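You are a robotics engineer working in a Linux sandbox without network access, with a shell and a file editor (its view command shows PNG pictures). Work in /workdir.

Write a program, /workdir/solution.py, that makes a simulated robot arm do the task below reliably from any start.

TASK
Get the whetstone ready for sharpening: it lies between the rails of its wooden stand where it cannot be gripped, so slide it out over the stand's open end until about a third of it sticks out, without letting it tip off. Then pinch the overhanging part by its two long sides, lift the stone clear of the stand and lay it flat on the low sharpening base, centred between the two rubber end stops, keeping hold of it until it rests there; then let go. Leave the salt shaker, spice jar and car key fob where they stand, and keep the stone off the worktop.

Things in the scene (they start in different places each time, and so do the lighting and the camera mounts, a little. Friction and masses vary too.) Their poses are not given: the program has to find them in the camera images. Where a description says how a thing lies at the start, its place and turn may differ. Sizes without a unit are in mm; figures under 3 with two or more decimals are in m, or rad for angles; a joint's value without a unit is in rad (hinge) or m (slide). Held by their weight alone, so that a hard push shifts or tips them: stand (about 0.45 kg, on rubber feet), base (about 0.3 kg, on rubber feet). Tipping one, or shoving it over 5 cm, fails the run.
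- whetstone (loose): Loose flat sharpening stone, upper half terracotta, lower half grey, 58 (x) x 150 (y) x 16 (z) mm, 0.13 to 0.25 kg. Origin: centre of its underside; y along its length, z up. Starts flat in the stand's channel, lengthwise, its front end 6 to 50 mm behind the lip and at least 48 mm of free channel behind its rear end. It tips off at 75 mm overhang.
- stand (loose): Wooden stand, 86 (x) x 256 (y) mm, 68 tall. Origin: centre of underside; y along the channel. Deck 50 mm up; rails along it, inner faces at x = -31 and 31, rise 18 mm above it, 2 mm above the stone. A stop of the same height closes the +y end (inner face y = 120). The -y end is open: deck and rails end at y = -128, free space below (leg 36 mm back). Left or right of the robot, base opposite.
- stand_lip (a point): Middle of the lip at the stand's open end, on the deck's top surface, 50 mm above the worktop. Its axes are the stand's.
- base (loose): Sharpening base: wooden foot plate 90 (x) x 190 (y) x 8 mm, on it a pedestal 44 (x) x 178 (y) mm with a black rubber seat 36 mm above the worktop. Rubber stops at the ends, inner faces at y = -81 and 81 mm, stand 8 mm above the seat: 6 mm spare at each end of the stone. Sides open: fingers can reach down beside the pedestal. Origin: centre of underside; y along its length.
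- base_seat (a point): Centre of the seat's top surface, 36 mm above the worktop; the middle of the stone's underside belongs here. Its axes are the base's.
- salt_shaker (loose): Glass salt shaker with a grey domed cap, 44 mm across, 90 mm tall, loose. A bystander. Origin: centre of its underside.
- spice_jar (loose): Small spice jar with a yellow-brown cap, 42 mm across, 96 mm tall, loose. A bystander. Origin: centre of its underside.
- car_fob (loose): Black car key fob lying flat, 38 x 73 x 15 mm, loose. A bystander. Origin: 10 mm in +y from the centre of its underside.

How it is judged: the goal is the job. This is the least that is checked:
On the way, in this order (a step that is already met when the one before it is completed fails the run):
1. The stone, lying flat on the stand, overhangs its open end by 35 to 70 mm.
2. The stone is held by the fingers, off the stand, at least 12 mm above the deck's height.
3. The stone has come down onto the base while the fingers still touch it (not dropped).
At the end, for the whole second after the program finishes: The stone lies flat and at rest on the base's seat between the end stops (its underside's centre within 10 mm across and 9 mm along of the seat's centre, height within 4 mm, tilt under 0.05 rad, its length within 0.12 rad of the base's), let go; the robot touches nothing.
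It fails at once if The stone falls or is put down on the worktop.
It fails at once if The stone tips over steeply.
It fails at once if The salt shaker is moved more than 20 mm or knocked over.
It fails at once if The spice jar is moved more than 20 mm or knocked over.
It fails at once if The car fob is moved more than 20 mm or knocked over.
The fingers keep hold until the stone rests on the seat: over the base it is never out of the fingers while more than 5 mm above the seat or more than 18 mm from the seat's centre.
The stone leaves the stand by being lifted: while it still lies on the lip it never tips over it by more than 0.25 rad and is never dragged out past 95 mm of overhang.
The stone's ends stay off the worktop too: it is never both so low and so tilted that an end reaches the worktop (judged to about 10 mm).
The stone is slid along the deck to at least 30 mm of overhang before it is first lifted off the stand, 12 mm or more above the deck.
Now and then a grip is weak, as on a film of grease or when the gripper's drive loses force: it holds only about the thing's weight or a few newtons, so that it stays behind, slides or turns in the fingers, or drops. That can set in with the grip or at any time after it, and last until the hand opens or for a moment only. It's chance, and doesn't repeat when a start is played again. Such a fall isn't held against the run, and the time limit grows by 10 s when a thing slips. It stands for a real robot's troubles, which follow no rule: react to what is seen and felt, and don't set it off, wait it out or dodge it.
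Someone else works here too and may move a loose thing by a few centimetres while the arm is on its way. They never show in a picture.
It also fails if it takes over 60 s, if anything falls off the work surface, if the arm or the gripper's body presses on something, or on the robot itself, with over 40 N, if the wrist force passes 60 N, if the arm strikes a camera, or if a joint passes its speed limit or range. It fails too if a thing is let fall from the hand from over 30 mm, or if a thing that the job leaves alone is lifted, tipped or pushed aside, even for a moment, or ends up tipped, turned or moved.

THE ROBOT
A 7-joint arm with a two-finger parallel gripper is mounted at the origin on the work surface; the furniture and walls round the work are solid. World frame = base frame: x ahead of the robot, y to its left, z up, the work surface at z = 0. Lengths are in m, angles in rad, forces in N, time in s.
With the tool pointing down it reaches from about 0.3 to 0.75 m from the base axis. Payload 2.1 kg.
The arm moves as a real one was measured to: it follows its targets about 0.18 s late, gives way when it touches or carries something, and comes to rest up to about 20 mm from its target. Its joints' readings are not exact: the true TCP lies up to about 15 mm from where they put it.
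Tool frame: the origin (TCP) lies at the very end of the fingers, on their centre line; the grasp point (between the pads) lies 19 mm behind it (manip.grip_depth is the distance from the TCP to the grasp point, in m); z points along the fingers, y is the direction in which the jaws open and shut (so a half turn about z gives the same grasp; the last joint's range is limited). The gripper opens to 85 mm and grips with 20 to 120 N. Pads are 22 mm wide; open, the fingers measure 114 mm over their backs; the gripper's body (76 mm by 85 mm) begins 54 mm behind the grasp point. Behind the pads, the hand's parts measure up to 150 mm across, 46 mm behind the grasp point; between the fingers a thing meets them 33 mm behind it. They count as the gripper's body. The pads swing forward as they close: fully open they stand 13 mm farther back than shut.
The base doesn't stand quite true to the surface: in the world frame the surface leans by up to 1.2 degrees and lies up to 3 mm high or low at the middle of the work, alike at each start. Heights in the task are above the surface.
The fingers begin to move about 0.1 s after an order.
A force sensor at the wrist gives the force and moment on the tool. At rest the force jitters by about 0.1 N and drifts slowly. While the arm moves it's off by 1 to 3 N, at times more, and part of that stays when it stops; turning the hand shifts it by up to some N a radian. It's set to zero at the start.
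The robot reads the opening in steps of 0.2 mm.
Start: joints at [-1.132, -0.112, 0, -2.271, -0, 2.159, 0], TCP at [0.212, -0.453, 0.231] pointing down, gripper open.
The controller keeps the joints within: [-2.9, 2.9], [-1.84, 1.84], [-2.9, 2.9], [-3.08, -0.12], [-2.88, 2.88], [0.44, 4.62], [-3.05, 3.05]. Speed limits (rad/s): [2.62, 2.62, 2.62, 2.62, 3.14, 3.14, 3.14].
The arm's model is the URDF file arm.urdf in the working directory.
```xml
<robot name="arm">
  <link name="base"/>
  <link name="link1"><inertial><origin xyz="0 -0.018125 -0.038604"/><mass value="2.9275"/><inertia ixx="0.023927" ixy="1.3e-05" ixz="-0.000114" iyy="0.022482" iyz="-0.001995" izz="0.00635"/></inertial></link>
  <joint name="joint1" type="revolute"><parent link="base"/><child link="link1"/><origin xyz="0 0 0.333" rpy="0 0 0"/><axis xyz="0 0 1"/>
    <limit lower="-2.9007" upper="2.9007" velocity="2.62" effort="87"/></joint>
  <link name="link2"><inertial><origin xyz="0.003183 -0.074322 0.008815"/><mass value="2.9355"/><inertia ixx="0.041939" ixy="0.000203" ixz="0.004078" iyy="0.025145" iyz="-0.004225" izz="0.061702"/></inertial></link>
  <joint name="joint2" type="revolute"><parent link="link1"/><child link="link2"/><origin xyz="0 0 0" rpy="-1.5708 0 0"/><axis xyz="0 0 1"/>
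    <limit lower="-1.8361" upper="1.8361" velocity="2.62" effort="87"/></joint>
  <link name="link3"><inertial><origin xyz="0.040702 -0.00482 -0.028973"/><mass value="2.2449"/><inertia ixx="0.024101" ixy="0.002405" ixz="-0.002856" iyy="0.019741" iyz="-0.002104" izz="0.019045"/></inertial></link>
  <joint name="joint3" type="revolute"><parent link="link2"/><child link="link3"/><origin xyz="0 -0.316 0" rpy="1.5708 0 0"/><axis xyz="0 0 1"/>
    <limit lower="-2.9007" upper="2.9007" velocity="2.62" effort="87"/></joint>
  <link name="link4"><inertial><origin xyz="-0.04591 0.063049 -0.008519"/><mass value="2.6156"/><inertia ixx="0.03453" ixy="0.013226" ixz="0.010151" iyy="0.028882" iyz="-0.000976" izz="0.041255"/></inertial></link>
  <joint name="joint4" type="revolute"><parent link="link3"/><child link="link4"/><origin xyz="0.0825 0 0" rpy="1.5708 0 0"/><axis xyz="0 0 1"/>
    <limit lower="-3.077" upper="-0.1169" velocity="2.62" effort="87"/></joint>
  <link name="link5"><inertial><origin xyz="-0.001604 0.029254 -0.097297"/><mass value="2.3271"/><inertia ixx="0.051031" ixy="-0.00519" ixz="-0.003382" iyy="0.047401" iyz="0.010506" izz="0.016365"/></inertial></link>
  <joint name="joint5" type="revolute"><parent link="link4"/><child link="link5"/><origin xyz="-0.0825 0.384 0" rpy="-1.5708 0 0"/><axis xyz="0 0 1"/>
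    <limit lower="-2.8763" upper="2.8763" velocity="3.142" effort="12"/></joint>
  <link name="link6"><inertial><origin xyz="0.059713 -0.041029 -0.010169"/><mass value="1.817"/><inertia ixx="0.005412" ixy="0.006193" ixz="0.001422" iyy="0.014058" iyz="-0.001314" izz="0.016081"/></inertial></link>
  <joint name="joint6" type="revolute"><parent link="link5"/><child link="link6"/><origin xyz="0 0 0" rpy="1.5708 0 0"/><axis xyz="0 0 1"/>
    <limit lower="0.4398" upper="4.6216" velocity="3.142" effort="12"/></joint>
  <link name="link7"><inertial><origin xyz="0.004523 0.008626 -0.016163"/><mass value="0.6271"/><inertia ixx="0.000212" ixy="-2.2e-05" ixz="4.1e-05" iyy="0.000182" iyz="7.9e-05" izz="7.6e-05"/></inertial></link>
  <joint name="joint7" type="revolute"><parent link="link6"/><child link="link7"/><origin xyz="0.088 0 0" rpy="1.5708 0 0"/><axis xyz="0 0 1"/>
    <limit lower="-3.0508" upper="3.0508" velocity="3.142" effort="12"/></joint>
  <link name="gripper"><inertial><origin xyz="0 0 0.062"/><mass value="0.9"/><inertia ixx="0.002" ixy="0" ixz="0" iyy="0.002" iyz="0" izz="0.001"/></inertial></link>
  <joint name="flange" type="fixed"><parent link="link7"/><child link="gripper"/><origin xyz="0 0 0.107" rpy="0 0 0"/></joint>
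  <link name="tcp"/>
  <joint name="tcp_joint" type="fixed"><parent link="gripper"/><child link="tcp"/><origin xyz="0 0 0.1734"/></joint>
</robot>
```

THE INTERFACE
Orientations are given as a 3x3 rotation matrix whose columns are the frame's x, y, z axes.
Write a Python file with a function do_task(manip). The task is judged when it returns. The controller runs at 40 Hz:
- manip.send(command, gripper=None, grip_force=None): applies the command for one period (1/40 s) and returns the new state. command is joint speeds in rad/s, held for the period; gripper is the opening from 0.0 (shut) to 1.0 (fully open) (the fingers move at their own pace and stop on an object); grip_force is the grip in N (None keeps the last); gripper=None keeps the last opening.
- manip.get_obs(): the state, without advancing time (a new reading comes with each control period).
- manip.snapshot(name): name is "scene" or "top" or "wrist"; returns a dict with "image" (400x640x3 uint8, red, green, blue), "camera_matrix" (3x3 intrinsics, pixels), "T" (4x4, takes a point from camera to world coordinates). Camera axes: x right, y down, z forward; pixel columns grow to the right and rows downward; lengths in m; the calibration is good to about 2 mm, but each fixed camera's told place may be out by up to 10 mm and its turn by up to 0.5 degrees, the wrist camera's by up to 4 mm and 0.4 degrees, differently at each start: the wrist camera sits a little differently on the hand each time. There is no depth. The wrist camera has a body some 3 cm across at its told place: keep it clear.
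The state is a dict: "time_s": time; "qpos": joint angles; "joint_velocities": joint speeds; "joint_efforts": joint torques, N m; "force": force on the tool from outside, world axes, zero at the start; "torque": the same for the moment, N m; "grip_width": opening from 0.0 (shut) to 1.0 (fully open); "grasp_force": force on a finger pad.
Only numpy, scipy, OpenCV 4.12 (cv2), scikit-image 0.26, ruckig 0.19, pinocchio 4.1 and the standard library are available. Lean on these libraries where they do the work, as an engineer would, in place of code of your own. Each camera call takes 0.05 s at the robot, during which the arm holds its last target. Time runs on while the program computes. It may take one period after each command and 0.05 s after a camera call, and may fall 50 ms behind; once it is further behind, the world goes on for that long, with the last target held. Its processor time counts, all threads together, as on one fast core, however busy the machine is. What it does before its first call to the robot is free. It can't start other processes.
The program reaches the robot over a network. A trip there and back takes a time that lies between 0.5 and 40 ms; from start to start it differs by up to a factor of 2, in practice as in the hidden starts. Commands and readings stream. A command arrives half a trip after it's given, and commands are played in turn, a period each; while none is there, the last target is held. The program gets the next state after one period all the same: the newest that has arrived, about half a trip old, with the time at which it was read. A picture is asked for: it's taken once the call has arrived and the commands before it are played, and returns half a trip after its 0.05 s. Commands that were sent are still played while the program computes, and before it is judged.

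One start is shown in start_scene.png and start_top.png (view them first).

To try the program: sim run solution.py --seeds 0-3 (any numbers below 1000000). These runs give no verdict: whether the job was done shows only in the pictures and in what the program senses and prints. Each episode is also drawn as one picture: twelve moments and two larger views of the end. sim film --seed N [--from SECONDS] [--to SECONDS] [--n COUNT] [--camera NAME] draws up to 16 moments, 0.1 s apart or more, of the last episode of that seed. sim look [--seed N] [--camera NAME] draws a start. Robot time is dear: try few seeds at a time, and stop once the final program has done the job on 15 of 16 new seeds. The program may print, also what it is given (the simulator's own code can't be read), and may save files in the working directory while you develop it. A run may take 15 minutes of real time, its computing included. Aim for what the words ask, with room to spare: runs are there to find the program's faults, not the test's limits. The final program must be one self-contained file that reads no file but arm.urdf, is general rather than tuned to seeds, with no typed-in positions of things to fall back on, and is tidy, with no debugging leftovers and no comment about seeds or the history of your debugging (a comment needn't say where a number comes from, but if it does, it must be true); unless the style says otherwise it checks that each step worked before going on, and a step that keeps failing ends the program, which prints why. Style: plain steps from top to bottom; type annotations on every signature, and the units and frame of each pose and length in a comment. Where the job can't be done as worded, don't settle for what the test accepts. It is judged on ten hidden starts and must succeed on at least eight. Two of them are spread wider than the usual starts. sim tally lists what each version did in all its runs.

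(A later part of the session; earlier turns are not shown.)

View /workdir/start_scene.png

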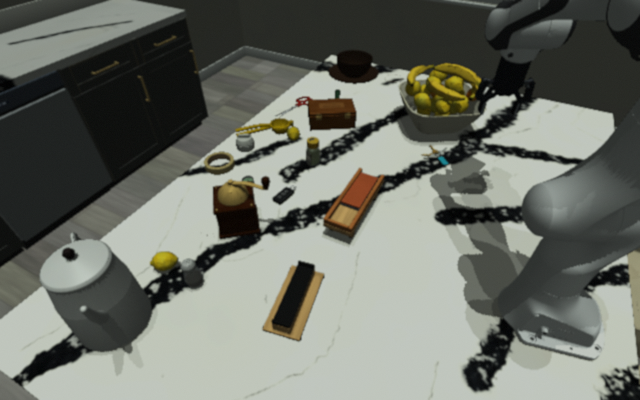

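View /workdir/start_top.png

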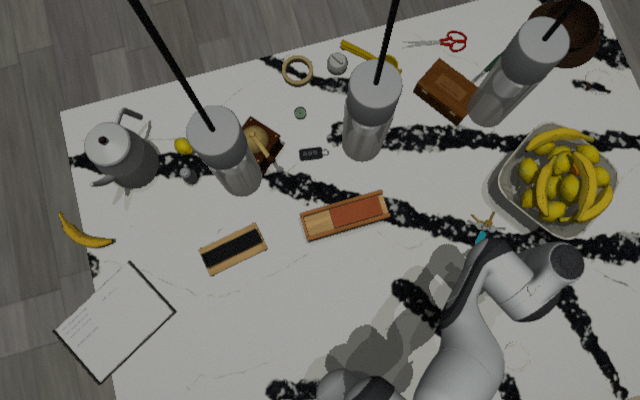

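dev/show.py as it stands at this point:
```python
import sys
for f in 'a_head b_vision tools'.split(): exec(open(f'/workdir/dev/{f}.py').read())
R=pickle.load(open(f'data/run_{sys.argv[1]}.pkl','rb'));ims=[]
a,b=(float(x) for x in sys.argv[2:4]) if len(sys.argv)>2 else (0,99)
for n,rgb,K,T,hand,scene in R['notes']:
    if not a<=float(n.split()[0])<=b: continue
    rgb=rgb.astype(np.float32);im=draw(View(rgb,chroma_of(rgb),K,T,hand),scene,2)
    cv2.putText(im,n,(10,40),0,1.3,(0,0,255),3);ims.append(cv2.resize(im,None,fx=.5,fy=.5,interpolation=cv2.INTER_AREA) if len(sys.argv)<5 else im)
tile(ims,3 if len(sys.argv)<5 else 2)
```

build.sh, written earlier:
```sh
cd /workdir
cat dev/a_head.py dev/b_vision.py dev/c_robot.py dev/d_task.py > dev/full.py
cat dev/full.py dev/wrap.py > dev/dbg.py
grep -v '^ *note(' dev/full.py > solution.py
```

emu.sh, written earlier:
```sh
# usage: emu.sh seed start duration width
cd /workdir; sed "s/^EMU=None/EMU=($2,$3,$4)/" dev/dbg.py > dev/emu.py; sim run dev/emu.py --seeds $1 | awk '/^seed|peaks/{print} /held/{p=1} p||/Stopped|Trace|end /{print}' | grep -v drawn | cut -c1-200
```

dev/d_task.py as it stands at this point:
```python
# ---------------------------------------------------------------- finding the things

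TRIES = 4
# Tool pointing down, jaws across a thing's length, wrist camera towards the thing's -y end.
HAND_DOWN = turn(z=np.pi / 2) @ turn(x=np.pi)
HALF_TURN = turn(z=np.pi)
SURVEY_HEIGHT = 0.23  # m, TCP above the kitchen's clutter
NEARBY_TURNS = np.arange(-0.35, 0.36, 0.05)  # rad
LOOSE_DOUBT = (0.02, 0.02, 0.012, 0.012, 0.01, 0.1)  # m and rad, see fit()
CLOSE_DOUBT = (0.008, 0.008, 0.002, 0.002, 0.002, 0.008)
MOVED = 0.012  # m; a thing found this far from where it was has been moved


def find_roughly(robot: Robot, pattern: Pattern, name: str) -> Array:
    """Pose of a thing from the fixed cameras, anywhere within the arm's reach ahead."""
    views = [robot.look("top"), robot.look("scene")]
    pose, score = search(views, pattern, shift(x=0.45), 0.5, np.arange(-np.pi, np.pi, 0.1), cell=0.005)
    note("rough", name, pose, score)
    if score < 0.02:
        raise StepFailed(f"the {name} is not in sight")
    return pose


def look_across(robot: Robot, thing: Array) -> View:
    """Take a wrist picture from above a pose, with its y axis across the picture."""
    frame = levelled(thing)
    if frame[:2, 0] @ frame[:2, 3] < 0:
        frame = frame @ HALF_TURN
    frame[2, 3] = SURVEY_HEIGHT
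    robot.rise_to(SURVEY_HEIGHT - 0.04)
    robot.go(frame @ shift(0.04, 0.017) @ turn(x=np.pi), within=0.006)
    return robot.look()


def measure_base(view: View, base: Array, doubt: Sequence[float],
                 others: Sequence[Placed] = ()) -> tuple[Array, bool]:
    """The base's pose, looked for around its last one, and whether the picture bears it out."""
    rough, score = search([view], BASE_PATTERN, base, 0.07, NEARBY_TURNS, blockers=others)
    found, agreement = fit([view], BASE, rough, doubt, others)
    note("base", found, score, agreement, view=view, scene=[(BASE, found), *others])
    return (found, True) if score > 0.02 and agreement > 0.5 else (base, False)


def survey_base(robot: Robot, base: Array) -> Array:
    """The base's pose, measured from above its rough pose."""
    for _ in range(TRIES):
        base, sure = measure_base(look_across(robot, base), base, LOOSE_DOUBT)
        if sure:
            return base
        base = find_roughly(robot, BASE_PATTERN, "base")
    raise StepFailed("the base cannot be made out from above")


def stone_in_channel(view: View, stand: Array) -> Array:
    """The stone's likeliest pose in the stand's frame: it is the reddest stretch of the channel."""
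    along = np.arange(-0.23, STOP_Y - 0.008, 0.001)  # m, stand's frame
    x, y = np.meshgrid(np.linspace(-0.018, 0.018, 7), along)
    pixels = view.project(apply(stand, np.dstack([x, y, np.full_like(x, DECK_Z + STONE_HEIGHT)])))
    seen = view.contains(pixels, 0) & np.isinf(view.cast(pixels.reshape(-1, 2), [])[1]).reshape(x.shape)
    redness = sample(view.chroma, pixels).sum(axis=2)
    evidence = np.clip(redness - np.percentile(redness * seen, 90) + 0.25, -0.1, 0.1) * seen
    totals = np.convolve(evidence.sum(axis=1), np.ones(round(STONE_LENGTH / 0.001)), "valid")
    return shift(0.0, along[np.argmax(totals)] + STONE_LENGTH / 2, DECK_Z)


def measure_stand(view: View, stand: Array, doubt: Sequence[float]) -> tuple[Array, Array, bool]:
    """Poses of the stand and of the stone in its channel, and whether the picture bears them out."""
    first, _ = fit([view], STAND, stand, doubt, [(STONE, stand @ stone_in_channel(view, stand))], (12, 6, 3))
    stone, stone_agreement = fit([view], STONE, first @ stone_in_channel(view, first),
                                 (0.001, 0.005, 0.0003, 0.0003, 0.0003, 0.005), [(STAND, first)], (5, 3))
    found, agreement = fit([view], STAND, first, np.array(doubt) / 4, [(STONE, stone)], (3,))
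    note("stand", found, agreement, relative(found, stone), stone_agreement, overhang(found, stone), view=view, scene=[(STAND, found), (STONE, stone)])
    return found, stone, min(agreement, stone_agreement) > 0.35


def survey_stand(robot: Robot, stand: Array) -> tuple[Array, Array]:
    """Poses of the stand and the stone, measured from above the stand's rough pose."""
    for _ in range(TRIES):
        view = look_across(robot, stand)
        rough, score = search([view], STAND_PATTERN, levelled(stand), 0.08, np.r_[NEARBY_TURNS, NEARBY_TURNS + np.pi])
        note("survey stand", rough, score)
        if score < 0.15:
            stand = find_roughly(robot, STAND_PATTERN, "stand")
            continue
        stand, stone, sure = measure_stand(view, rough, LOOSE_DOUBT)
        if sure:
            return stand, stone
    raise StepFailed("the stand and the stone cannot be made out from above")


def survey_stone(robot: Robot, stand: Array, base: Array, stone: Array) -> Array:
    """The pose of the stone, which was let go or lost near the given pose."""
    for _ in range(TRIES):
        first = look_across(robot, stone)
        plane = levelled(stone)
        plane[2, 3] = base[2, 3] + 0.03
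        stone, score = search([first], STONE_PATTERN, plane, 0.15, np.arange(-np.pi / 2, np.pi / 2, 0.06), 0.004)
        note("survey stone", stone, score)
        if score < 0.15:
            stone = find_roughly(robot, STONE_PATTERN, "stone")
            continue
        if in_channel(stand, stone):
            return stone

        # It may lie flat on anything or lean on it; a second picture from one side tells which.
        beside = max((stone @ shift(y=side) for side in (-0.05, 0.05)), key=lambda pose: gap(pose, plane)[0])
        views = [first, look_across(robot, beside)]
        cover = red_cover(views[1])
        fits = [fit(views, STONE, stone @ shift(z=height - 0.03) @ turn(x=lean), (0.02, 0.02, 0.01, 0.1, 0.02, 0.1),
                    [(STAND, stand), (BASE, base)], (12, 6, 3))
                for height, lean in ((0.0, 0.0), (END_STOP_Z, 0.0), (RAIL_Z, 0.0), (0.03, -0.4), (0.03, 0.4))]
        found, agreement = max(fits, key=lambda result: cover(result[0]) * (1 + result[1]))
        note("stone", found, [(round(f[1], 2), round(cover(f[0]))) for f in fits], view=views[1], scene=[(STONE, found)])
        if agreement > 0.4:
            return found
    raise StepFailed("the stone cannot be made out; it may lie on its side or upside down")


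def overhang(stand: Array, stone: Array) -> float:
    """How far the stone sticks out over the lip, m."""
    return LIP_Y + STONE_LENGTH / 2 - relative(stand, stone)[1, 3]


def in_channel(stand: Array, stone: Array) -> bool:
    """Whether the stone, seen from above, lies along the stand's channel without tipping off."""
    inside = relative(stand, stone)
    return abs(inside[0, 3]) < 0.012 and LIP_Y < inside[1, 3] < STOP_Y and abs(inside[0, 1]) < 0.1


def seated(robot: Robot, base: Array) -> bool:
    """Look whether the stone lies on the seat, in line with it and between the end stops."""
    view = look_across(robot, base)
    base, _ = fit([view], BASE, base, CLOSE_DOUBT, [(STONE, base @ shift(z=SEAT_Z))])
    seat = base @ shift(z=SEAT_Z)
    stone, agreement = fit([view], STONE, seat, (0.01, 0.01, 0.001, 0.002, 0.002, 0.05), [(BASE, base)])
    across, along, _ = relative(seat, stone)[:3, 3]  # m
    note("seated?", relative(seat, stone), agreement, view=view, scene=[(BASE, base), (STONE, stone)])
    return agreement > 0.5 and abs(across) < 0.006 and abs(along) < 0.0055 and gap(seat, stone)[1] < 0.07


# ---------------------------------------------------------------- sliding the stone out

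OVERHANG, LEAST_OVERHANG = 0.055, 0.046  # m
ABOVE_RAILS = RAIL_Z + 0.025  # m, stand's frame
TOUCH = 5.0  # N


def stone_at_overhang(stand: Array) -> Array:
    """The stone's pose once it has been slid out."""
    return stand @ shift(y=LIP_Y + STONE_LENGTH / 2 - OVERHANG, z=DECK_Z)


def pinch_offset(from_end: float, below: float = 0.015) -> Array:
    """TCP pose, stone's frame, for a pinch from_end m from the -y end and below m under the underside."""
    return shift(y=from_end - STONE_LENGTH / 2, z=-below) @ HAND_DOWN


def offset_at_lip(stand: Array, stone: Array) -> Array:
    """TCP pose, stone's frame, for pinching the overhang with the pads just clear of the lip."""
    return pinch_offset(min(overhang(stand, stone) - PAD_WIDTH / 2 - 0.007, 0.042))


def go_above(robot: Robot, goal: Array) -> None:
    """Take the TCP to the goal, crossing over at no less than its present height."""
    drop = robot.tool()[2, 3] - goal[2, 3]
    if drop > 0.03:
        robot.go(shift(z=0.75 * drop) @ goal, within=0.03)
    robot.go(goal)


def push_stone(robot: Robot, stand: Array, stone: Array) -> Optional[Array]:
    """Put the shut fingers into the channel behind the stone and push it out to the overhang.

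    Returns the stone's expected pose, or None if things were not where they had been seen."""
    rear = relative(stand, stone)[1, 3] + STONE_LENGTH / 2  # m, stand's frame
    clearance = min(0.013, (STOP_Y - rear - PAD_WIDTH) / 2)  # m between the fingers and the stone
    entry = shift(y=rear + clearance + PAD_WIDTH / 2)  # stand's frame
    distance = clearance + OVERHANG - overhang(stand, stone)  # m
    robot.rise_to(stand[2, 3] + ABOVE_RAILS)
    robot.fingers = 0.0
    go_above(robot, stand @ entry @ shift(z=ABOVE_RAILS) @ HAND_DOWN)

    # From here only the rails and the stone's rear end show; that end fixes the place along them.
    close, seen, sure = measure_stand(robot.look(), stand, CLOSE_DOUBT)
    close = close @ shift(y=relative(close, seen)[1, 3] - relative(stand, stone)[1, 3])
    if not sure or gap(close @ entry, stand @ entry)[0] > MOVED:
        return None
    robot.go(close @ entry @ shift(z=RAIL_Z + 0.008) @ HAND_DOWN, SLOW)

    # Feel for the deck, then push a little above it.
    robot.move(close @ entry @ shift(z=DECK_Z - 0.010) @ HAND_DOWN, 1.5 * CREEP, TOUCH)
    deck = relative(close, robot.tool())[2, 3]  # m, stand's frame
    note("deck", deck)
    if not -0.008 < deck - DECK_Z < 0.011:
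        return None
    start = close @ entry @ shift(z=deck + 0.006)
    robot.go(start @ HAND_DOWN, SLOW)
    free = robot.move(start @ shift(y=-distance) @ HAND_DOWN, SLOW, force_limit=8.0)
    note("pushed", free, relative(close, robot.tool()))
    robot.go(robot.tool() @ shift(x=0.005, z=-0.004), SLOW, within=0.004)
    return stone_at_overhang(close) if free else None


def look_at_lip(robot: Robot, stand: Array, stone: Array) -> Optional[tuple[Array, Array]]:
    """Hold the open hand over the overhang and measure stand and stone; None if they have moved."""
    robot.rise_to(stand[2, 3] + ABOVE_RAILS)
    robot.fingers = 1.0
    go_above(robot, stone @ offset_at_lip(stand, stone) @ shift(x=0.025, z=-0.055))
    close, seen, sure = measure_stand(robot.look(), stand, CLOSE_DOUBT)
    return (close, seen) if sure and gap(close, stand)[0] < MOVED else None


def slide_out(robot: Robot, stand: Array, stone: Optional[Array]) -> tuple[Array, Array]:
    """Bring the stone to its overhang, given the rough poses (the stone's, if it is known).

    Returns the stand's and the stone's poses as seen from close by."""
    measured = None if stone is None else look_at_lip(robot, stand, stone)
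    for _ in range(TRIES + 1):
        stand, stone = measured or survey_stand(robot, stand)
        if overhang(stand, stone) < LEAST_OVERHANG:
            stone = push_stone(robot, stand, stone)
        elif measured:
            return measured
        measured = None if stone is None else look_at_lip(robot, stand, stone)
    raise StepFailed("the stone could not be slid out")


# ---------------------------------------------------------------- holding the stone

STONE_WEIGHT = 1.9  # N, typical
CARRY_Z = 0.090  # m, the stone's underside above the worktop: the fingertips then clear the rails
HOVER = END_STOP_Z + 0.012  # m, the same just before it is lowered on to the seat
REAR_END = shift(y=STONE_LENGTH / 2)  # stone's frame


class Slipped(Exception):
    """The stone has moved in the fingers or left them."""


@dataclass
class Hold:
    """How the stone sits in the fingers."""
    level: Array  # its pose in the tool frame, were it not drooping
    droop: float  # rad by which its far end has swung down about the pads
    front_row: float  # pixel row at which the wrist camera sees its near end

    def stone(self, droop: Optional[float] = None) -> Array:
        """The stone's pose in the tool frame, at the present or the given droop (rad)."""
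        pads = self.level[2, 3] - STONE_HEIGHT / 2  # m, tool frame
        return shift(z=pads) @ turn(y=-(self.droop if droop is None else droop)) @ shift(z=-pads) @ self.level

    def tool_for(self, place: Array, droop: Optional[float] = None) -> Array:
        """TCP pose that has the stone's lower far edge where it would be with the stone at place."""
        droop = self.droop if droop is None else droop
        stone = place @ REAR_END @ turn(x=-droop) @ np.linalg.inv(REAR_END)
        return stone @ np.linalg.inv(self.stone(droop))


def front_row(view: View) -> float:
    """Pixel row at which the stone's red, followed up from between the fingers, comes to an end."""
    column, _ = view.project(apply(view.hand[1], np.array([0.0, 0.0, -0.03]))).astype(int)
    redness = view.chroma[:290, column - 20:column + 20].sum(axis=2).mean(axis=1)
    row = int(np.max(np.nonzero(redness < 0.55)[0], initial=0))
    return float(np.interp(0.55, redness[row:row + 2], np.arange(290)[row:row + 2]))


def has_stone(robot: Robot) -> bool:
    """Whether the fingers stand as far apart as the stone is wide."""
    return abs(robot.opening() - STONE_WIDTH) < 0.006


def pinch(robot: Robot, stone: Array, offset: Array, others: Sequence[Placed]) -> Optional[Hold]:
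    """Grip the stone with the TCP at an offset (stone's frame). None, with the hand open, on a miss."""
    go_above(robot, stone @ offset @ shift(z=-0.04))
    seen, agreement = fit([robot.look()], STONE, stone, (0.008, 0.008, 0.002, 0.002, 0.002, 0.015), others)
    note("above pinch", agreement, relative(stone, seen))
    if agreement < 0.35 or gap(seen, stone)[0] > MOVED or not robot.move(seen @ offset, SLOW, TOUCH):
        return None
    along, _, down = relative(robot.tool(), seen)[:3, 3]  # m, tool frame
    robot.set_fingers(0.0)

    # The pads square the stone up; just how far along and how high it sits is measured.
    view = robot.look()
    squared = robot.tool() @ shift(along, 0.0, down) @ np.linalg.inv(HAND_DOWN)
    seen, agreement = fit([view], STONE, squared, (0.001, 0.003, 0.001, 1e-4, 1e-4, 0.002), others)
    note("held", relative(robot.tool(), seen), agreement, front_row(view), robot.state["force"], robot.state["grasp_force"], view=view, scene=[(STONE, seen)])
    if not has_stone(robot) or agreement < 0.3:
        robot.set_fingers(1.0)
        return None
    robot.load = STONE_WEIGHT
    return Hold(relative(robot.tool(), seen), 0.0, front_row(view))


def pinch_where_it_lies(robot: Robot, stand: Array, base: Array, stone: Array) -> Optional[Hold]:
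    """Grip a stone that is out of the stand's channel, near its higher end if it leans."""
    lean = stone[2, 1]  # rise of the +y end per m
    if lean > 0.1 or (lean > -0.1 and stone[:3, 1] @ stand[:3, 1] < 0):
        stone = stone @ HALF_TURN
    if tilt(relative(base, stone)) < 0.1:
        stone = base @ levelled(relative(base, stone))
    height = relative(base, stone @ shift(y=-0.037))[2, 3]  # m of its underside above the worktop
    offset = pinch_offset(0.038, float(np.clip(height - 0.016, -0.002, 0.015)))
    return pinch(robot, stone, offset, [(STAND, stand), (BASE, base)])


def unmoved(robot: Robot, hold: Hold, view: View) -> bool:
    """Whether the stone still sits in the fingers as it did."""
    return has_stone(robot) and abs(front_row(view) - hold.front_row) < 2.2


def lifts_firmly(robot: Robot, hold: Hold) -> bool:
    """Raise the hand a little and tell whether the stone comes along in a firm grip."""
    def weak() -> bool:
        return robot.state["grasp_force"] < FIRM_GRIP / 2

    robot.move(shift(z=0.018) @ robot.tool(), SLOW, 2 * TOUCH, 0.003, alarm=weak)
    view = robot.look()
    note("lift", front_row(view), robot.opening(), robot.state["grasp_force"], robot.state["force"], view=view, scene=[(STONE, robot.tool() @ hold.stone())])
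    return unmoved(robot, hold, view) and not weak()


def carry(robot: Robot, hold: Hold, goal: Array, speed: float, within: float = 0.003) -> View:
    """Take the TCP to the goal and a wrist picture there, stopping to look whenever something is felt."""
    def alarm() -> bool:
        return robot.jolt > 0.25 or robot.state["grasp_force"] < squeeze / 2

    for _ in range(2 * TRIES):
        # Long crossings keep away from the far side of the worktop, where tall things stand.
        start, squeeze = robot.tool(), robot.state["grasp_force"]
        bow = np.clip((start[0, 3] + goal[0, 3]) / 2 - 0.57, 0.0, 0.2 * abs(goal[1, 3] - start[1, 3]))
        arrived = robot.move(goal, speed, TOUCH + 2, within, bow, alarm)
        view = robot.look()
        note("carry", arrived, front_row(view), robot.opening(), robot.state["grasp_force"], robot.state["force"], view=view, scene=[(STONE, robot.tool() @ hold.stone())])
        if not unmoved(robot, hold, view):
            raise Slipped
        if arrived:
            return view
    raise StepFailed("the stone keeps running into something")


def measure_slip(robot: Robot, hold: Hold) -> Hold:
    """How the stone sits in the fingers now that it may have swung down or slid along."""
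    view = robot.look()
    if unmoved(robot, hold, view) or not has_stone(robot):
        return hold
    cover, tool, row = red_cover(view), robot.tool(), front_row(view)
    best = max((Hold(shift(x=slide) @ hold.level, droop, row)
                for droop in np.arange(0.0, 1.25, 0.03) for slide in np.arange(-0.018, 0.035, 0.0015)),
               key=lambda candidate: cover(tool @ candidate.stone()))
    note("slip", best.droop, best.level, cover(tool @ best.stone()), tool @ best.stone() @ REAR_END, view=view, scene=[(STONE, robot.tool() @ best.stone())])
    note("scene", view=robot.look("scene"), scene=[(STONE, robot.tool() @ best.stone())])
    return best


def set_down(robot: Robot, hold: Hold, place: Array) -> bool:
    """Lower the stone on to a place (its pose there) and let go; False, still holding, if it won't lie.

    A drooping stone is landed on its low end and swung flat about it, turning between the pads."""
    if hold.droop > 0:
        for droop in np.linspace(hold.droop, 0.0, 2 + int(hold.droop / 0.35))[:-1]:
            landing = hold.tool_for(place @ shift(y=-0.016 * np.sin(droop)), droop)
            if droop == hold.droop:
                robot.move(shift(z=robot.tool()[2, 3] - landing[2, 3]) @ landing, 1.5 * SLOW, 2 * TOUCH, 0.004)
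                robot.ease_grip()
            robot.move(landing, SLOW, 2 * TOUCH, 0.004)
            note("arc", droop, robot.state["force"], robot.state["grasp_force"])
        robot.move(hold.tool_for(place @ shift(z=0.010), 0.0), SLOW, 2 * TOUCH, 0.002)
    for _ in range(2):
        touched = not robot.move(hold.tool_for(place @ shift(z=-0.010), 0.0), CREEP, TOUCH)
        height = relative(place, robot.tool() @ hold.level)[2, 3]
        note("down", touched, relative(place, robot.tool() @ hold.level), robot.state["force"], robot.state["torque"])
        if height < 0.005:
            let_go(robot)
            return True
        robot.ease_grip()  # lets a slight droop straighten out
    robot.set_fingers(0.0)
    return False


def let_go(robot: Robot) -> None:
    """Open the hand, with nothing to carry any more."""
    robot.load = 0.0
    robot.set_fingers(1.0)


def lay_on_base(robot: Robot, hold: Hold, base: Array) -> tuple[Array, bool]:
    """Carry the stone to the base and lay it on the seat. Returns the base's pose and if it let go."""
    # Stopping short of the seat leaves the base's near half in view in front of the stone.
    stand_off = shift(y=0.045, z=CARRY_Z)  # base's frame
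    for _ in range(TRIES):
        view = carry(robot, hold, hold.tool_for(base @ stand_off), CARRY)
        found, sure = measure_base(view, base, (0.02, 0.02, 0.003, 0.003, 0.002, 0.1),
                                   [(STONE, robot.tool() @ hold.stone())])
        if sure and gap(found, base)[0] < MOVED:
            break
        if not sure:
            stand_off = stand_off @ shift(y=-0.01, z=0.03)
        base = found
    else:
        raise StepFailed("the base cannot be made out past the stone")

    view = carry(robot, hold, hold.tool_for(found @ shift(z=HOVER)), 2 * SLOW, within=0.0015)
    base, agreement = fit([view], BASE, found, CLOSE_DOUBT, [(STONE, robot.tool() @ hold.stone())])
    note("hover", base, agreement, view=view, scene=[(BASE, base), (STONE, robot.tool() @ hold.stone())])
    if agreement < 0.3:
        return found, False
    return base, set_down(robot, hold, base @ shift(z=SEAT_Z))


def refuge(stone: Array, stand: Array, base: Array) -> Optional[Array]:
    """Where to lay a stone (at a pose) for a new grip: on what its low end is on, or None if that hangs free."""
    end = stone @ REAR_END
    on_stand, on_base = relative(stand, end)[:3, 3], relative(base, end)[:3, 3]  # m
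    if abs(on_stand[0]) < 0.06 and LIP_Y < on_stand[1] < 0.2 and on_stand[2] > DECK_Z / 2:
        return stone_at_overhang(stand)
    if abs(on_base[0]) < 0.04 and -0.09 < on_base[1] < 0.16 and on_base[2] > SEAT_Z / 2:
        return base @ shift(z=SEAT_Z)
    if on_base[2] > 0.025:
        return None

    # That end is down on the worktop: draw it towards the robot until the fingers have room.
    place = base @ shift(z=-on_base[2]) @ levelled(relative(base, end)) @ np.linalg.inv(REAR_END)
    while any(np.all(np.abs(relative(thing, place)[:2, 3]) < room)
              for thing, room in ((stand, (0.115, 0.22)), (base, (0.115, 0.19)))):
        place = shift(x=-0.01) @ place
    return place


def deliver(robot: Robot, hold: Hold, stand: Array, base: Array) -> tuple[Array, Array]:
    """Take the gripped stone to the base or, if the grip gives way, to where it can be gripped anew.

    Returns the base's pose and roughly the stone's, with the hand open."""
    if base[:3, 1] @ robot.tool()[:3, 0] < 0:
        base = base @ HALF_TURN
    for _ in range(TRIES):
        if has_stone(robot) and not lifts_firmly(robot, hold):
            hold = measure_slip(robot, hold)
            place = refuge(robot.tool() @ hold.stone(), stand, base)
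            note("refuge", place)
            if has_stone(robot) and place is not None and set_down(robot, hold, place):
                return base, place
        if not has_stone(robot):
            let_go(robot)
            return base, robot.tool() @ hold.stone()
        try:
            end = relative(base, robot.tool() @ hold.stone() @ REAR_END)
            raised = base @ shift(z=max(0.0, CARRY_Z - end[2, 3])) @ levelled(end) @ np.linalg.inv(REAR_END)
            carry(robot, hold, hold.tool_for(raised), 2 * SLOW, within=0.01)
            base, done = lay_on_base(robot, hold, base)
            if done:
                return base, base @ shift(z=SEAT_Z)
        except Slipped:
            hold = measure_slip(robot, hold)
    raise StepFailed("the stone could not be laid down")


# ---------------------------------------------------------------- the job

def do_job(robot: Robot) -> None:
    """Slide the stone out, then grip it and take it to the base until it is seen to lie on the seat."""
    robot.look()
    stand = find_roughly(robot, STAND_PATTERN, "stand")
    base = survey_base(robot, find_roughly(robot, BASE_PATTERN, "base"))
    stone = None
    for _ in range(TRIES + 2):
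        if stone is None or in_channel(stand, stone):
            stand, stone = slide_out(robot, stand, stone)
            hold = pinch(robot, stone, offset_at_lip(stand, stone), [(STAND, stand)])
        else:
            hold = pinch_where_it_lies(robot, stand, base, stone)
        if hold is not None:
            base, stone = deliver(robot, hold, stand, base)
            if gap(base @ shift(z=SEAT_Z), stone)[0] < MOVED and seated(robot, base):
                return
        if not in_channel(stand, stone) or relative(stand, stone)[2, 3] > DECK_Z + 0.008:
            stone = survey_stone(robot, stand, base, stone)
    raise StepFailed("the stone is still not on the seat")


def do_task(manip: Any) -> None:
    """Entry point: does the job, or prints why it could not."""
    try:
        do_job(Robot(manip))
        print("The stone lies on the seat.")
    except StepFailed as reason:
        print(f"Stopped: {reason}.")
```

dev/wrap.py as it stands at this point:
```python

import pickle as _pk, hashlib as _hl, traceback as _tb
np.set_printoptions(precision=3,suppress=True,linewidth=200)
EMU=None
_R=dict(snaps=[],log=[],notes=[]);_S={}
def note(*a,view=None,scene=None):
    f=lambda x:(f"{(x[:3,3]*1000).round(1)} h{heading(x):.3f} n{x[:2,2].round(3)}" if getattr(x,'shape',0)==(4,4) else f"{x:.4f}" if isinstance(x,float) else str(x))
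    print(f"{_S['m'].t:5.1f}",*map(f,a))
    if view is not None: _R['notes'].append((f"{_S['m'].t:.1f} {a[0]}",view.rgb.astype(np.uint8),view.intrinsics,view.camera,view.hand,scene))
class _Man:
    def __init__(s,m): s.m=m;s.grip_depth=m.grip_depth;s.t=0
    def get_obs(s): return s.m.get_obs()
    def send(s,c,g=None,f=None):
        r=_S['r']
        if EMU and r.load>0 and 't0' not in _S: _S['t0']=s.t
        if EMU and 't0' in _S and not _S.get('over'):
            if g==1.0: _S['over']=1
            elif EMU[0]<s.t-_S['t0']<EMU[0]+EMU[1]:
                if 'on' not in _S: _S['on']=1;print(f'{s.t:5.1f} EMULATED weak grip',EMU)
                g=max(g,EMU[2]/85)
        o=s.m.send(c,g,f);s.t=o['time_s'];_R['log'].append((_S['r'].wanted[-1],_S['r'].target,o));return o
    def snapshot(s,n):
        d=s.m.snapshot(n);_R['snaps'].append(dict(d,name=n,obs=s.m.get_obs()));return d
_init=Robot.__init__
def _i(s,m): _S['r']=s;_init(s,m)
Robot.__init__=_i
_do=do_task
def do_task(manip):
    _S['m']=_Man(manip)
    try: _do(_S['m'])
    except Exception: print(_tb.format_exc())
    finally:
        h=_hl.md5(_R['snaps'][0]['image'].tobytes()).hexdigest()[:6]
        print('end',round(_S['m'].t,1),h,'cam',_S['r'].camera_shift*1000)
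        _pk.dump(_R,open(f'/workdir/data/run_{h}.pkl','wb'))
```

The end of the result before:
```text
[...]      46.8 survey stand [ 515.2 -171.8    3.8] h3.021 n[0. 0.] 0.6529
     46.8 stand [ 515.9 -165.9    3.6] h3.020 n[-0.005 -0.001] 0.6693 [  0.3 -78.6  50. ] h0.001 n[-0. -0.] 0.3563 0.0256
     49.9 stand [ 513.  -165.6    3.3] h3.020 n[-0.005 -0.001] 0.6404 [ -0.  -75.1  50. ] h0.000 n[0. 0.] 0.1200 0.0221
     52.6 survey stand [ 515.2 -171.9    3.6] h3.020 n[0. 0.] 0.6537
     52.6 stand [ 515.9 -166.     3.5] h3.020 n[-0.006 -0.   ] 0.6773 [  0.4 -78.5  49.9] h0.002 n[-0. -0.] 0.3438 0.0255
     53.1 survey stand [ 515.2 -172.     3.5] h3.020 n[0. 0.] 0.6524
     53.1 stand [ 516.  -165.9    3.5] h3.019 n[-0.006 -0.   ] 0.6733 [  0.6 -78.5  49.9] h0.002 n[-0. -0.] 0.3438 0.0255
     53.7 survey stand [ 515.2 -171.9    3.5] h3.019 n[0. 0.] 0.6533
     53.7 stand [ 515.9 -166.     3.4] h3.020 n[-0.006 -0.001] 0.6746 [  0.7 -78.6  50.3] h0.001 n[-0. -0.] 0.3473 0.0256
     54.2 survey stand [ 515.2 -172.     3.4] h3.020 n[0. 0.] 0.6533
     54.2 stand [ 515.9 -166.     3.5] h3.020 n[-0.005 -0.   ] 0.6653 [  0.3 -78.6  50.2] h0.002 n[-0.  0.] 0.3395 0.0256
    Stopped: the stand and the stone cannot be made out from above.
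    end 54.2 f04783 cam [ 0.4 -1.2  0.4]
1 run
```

```bash
cd /workdir; sim film --seed 7 --from 20.5 --to 24.5 --n 12; python3 dev/show.py f04783 20 34
```

View /workdir/m.png

```text
picture: /workdir/pics/part_1_7.png
```

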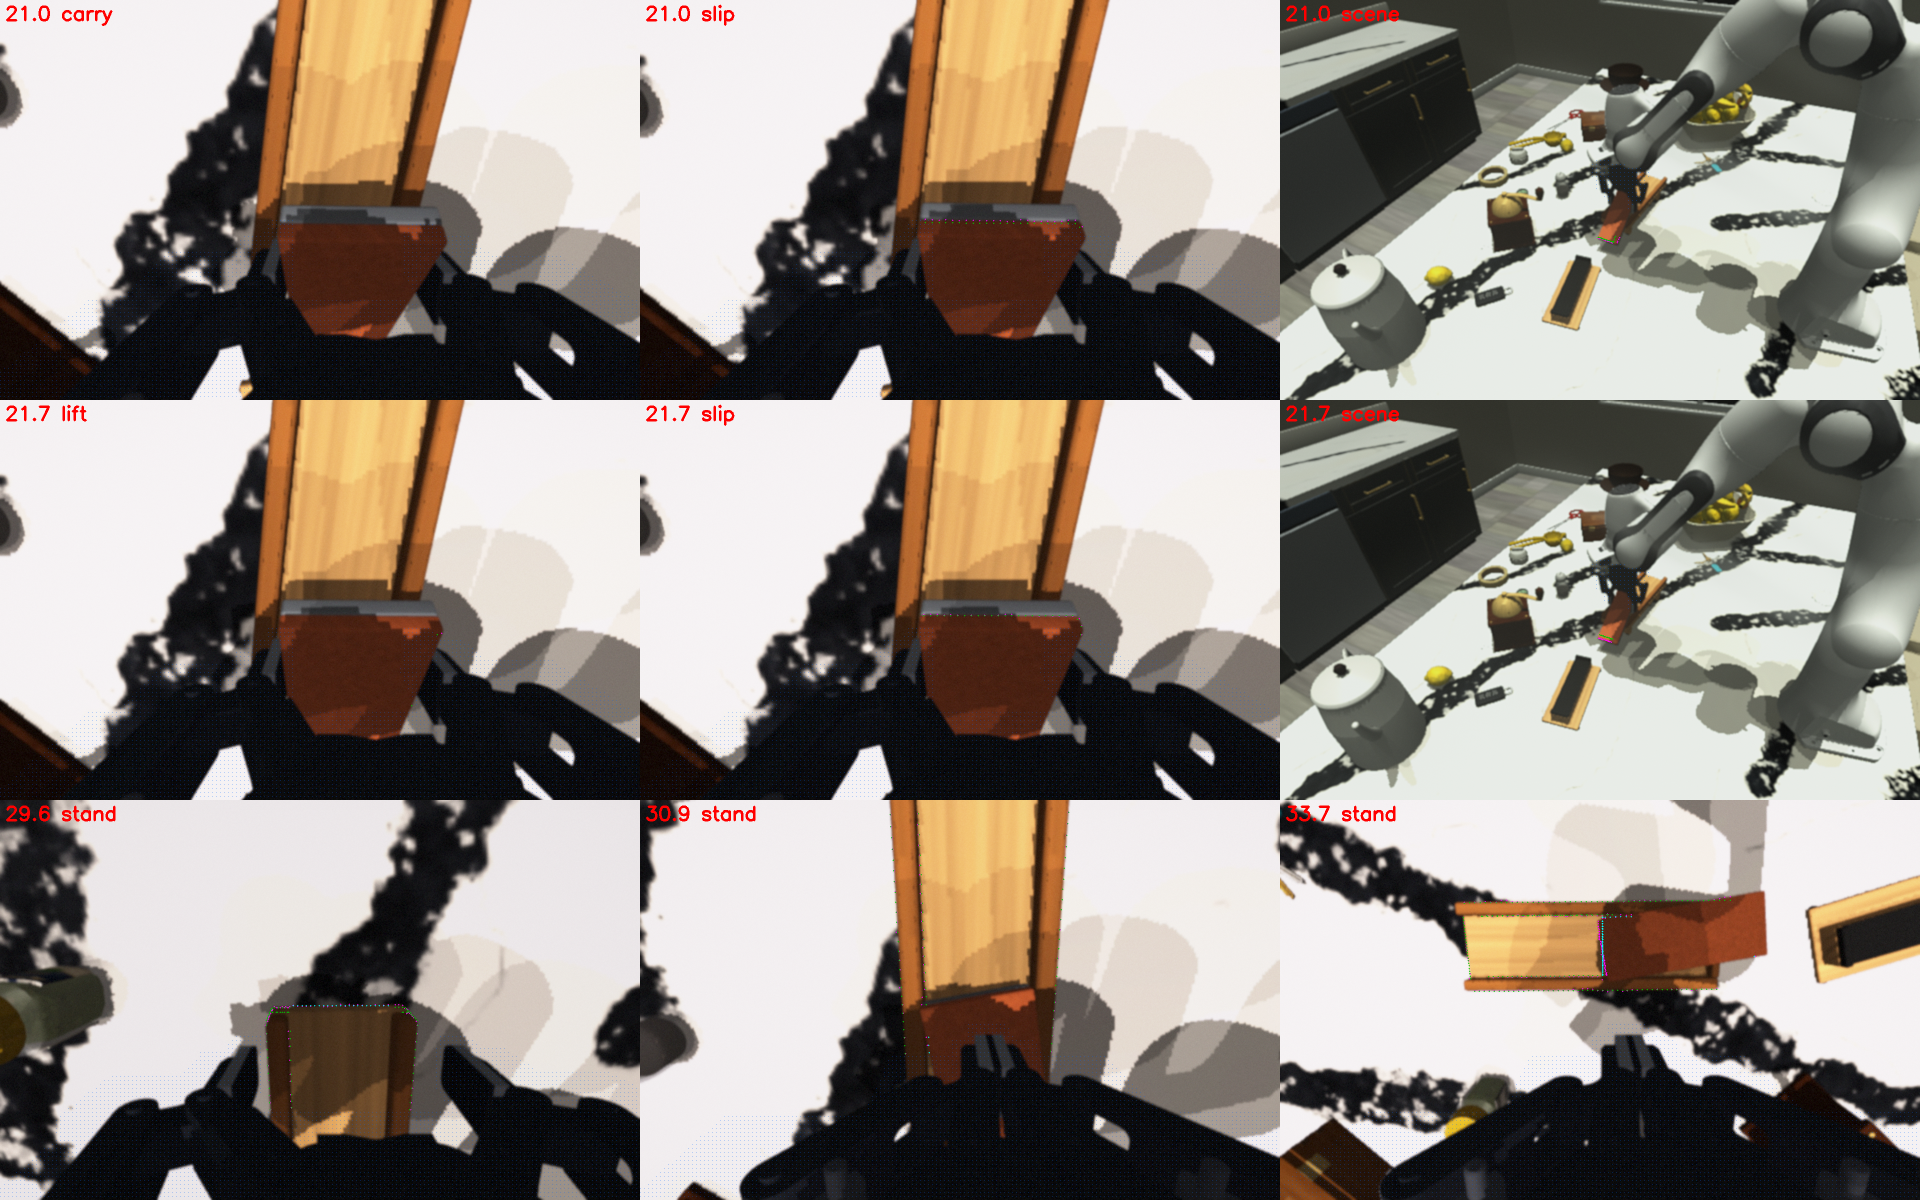

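```bash
cd /workdir; python3 - <<'E'
s=open('dev/d_task.py').read()
def rep(a,b,new):
    global s
    i=s.index(a);j=s.index(b,i);s=s[:i]+new+s[j:]
def sub(a,b):
    global s
    assert a in s,a
    s=s.replace(a,b)
sub('''    """Whether the fingers stand as far apart as the stone is wide."""
    return abs(robot.opening() - STONE_WIDTH) < 0.006''','''    """Whether the fingers press on something as wide as the stone."""
    return abs(robot.opening() - STONE_WIDTH) < 0.008 and robot.state["grasp_force"] > 0.2''')
sub('''        if in_channel(stand, stone):
            return stone

''','\n')
sub('''                for height, lean in ((0.0, 0.0), (END_STOP_Z, 0.0), (RAIL_Z, 0.0), (0.03, -0.4), (0.03, 0.4))]''','''                for height, lean in ((0.0, 0.0), (DECK_Z + 0.002, 0.0), (RAIL_Z, 0.0), (0.03, -0.4), (0.03, 0.4))]''')
rep('def in_channel','def seated','''def in_channel(stand: Array, stone: Array) -> bool:
    """Whether the stone lies flat on the stand's deck."""
    inside = relative(stand, stone)
    x, y, z = inside[:3, 3]  # m, stand's frame
    return abs(x) < 0.012 and LIP_Y < y < STOP_Y and abs(z - DECK_Z) < 0.007 and abs(inside[1, 1]) > np.cos(0.09)


''')
sub("def survey_stand(robot: Robot, stand: Array) ->","def survey_stand(robot: Robot, stand: Array, turns: Array) ->")
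sub("measured from above the stand's rough pose.","measured from above the stand's rough pose.\n\n    turns (rad) are the turns from that pose that the stand may have.")
sub("np.r_[NEARBY_TURNS, NEARBY_TURNS + np.pi])\n","turns)\n")
sub("measured or survey_stand(robot, stand)","measured or survey_stand(robot, stand, turns)")
sub("    measured = None if stone is None else look_at_lip(robot, stand, stone)\n    for","    turns = np.r_[NEARBY_TURNS, NEARBY_TURNS + np.pi] if stone is None else NEARBY_TURNS\n    measured = None\n    if stone is not None and overhang(stand, stone) >= LEAST_OVERHANG:\n        measured = look_at_lip(robot, stand, stone)\n    for")
sub("    entry = shift(y=rear","    if clearance < 0.003:\n        raise StepFailed(\"there is no room for the fingers behind the stone\")\n    entry = shift(y=rear")
sub("    robot.rise_to(SURVEY_HEIGHT - 0.04)\n","    robot.rise_to(SURVEY_HEIGHT - 0.04)\n    robot.fingers = 1.0\n")
rep('    lean = stone[2, 1]','def unmoved','''    lean = stone[2, 1]  # rise of the +y end per m
    if lean > 0.1 or (lean > -0.1 and stone[:3, 1] @ stand[:3, 1] < 0):
        stone = stone @ HALF_TURN
    if tilt(relative(base, stone)) < 0.05:
        stone = base @ levelled(relative(base, stone))

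    # The fingertips stay just above the worktop, or above the rails if the stone lies on those.
    spot = stone @ shift(y=0.038 - STONE_LENGTH / 2)
    height = relative(base, spot)[2, 3]  # m, of the underside
    if np.all(np.abs(relative(stand, spot)[:2, 3]) < (0.07, 0.14)) and height > DECK_Z:
        height -= RAIL_Z
    offset = pinch_offset(0.038, float(np.clip(height - 0.012, -0.001, 0.015)))
    return pinch(robot, stone, offset, [(STAND, stand), (BASE, base)])


''')
rep('def set_down','def let_go','''def set_down(robot: Robot, hold: Hold, place: Array, slack: float) -> bool:
    """Lower the stone on to a place (its pose there) and let go once it is within slack m of lying.

    Returns False if it was lost on the way, or if it is still held because something is under it.
    A drooping stone is landed on its low end and swung flat about that, turning between the pads."""
    if hold.droop > 0:
        droops = np.linspace(hold.droop, 0.0, 2 + int(hold.droop / 0.35))[:-1]
        swing = [hold.tool_for(place @ shift(y=-0.016 * np.sin(droop)), droop) for droop in droops]
        over = shift(z=robot.tool()[2, 3] - swing[0][2, 3]) @ swing[0]
        for index, pose in enumerate([over, *swing, hold.tool_for(place @ shift(z=0.010), 0.0)]):
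            if index == 2:
                robot.ease_grip()
            robot.move(pose, 1.3 * SLOW, 2 * TOUCH, 0.005, alarm=lambda: not has_stone(robot))
            note("arc", index, robot.state["force"], robot.state["grasp_force"])
    for _ in range(2):
        if not has_stone(robot):
            return False
        robot.move(hold.tool_for(place @ shift(z=-0.008), 0.0), CREEP, TOUCH)
        note("down", relative(place, robot.tool() @ hold.level), robot.state["force"], robot.state["torque"])
        if relative(place, robot.tool() @ hold.level)[2, 3] < slack:
            let_go(robot)
            return True
        robot.ease_grip()  # lets a slight droop straighten out
    robot.set_fingers(0.0)
    return False


''')
sub("set_down(robot, hold, base @ shift(z=SEAT_Z))","set_down(robot, hold, base @ shift(z=SEAT_Z), 0.005)")
sub('''            if has_stone(robot) and place is not None and set_down(robot, hold, place):''','''            if has_stone(robot) and place is not None and set_down(robot, hold, place, slack):''')
sub('''            note("refuge", place)
''','''            note("refuge", place)
            slack = 0.016 if place is not None and relative(base, place)[2, 3] < SEAT_Z / 2 else 0.005
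''')
sub("        if not in_channel(stand, stone) or relative(stand, stone)[2, 3] > DECK_Z + 0.008:","        if not in_channel(stand, stone):")
# slack from geometry instead
sub("def set_down(robot: Robot, hold: Hold, place: Array, slack: float)","def set_down(robot: Robot, hold: Hold, place: Array, slack: float)")
rep("            slack = 0.016 if","        if not has_stone(robot):\n            let_go",'''            # On the worktop the fingertips, which reach below the stone, come down before it is flat.
            if has_stone(robot) and place is not None:
                on_worktop = relative(base, place)[2, 3] < SEAT_Z / 2
                if set_down(robot, hold, place, 0.016 if on_worktop else 0.005):
                    return base, place
''')
open('dev/d_task.py','w').write(s)
s=open('dev/wrap.py').read()
s=s.replace("            if g==1.0: _S['over']=1","            if g==1.0 or ('on' in _S and all(l[2]['grasp_force']<.01 for l in _R['log'][-5:])): _S['over']=1")
open('dev/wrap.py','w').write(s)
E
sh dev/build.sh;  sh dev/emu.sh 2 2.2 99 57.8;  sh dev/emu.sh 7 2.6 99 57.9; sh dev/emu.sh 9 3.2 99 57.8
```

```text
seed 2: ran (39.28 s, 1.87 s of it while the program computed)
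  peaks (forces smoothed over 0.04 s; joint_speed as a share of its limit): {'wrist_N': 8.44, 'joint_speed': 0.55}; upsets: ['base was moved 19 mm at 16.5 s']
     17.0 held [ 40.7   0.1 -14.7] h-1.571 n[-0. -0.] 1.0000 200.5763 [-0.384  0.53   1.955] 105.8589
     18.0 lift 200.6750 0.0562 106.0492 [-0.171  0.245 -1.909]
     18.7 carry True 200.6918 0.0562 106.0361 [ 0.275  0.12  -1.695]
     19.2 EMULATED weak grip (2.2, 99, 57.8)
     19.7 carry False 207.0933 0.0579 2.1102 [-0.565 -0.329 -1.529]
     19.7 slip 0.1200 [ 40.7   0.1 -14.7] h-1.571 n[-0. -0.] 1682.9878 [455.7 139.7  80.4] h-0.220 n[0.016 0.119]
     19.7 scene
     20.3 lift 207.0671 0.0579 2.0854 [-0.374  0.161 -1.498]
     20.3 refuge [414.1 157.4  54.9] h-0.203 n[-0.007 -0.008]
     21.8 arc 0 [-0.034  0.229 -0.964] 2.1696
     22.4 arc 1 [-0.325 -0.124 -0.827] 0.7901
     22.8 arc 2 [-0.567  0.273 -0.738] 0.8175
     23.7 down [ 0.4 -0.5  2.9] h0.000 n[-0.003 -0.001] [-2.325 -1.123  4.849] [-0.305  0.567  0.112]
     25.6 stand [435.9 263.8   5.2] h-0.205 n[-0.007 -0.008] 0.7647 [   0.8 -110.2   50. ] h0.000 n[-0.  0.] 0.9870 0.0572
     26.4 above pinch 0.9571 [ 0.1 -0.3  0.2] h-0.001 n[0. 0.]
     27.9 held [ 37.7  -0.2 -14.6] h-1.571 n[ 0. -0.] 0.9643 193.3751 [-1.626 -0.111  3.698] 105.4779
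     28.6 lift 193.4030 0.0562 106.1468 [ 0.057 -0.055 -2.062]
     29.3 carry True 193.4557 0.0562 106.1141 [-0.388 -0.099 -1.795]
     30.8 carry True 193.3817 0.0562 106.1256 [-0.311  0.039 -2.166]
     30.8 base [480.  -86.8   3.5] h-0.214 n[-0.008  0.002] 0.4796 0.8500
     31.6 carry True 193.3912 0.0562 106.1354 [-0.239  0.36  -2.143]
     31.6 base [480.1 -87.2   2.6] h-0.219 n[-0.009  0.002] 0.3503 0.8427
     32.9 carry True 193.4251 0.0562 106.1274 [-0.618  0.133 -1.869]
     32.9 hover [479.7 -87.    2.3] h-0.216 n[-0.009  0.002] 0.8509
     34.4 down [0.4 0.9 0.6] h-0.002 n[ 0.    -0.001] [-1.737  0.748  0.882] [ 0.085  0.559 -0.006]
     37.8 seated? [0.5 0.6 0.7] h-0.005 n[-0. -0.] 1.0000
    The stone lies on the seat.
    end 37.8 61abcd cam [-2.4  0.8 -1.2]
1 run
seed 7: ran (44.38 s, 2.2 s of it while the program computed)
  peaks (forces smoothed over 0.04 s; joint_speed as a share of its limit): {'wrist_N': 9.97, 'joint_speed': 0.58}
     17.9 held [ 39.8  -0.  -13.4] h-1.571 n[-0. -0.] 0.9636 188.8004 [-1.785 -0.059  3.546] 106.3670
     18.6 lift 188.9433 0.0562 106.1004 [-0.63  -0.318 -1.982]
     19.4 carry True 188.9019 0.0562 106.1313 [-0.683 -0.098 -2.055]
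     20.6 EMULATED weak grip (2.6, 99, 57.9)
     21.0 carry False 223.9614 0.0579 2.2122 [-0.421  1.766 -0.968]
     21.0 slip 0.5400 [ 47.3  -0.  -13.4] h-1.571 n[-0. -0.] 1072.1428 [516.9  28.6  36.1] h0.012 n[-0.018  0.511]
     21.0 scene
     21.7 lift 215.1016 0.0579 1.5513 [-0.525  0.428 -0.433]
     21.7 slip 0.3900 [ 44.3  -0.  -13.4] h-1.571 n[-0. -0.] 1355.9259 [516.9  29.6  53. ] h0.004 n[-0.013  0.377]
     21.7 scene
     21.7 refuge [ 495.8 -275.1   51.7] h-0.130 n[-0.005 -0.002]
     22.9 arc 0 [-1.009 -0.348 -0.085] 0.0000
     23.3 arc 1 [-0.582 -0.275  0.102] 0.1033
     23.6 arc 2 [-0.62  -0.198 -0.401] 0.0000
     23.9 arc 3 [-0.629 -0.411 -0.464] 0.0000
     27.4 survey stone [518.  -73.7  38.3] h-0.051 n[0. 0.] 0.6195
     28.6 stone [518.3 -81.1  72.9] h-0.007 n[-0.005  0.013] [(0.7, 1162), (0.91, 1185), (0.92, 1185), (0.77, 1166), (0.87, 1184)]
     31.7 above pinch 0.6848 [-4.1  5.   0.3] h0.003 n[-0.  0.]
     33.5 held [37.9  0.   1.9] h-1.571 n[ 0. -0.] 0.6974 177.2381 [-0.71  -0.625  3.924] 106.2136
     34.2 lift 177.3370 0.0548 105.5648 [-0.491 -0.146 -1.951]
     34.7 carry True 177.2492 0.0548 105.5686 [-0.629 -0.22  -1.802]
     36.7 carry True 177.1238 0.0548 105.5560 [-0.504 -0.518 -1.544]
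     36.7 base [541.1 186.8   7.5] h0.170 n[-0.011 -0.002] 0.3196 0.6508
     38.1 carry True 177.0753 0.0548 105.5742 [-0.364 -0.024 -2.018]
     38.1 hover [540.5 186.6   6.8] h0.171 n[-0.011 -0.003] 0.8621
     39.4 down [0.9 0.7 4. ] h-0.002 n[-0.001  0.   ] [-1.899 -0.53   0.998] [-0.058  0.379  0.053]
     42.9 seated? [ 0.4 -0.6  1.1] h-0.006 n[-0.  0.] 0.9528
    The stone lies on the seat.
    end 42.9 f04783 cam [ 0.4 -0.8  0. ]
1 run
seed 9: ran (29.93 s, 1.82 s of it while the program computed)
  peaks (forces smoothed over 0.04 s; joint_speed as a share of its limit): {'wrist_N': 10.34, 'joint_speed': 0.55}; upsets: ['base was moved 22 mm at 20.7 s']
     17.6 held [ 44.   -0.5 -13.8] h-1.571 n[ 0. -0.] 0.9630 199.0013 [-0.991 -0.211  2.706] 106.1364
     18.3 lift 198.9647 0.0562 106.1016 [-0.752 -0.045 -2.37 ]
     19.0 carry True 198.8922 0.0562 106.0839 [-0.68   0.051 -2.427]
     20.8 EMULATED weak grip (3.2, 99, 57.8)
     21.3 carry False 220.4150 0.0579 2.9717 [-0.899  0.161 -2.384]
     21.3 slip 0.4800 [ 48.5  -0.5 -13.8] h-1.571 n[ 0. -0.] 1056.7080 [439.9 140.1  40.4] h0.192 n[-0.1   0.45]
     21.3 scene
     21.9 lift 220.5572 0.0579 2.9618 [-0.784  0.298 -1.808]
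     21.9 refuge [460.9 134.8  42.9] h0.214 n[-0.011 -0.002]
     23.1 arc 0 [-0.795 -0.545 -1.186] 2.9602
     23.5 arc 1 [-0.617  0.461 -1.528] 2.4808
     24.2 arc 2 [-0.924 -0.191 -1.593] 1.4447
     24.6 arc 3 [-0.559 -0.049 -0.217] 0.0000
     28.0 survey stone [337.6   6.4  36.9] h0.313 n[0. 0.] -0.0786
     28.0 rough stone [-50. 445.   0.] h3.058 n[0. 0.] 0.0000
    Stopped: the stone is not in sight.
    end 28.0 27d4ea cam [0.8 1.6 0.4]
1 run
```

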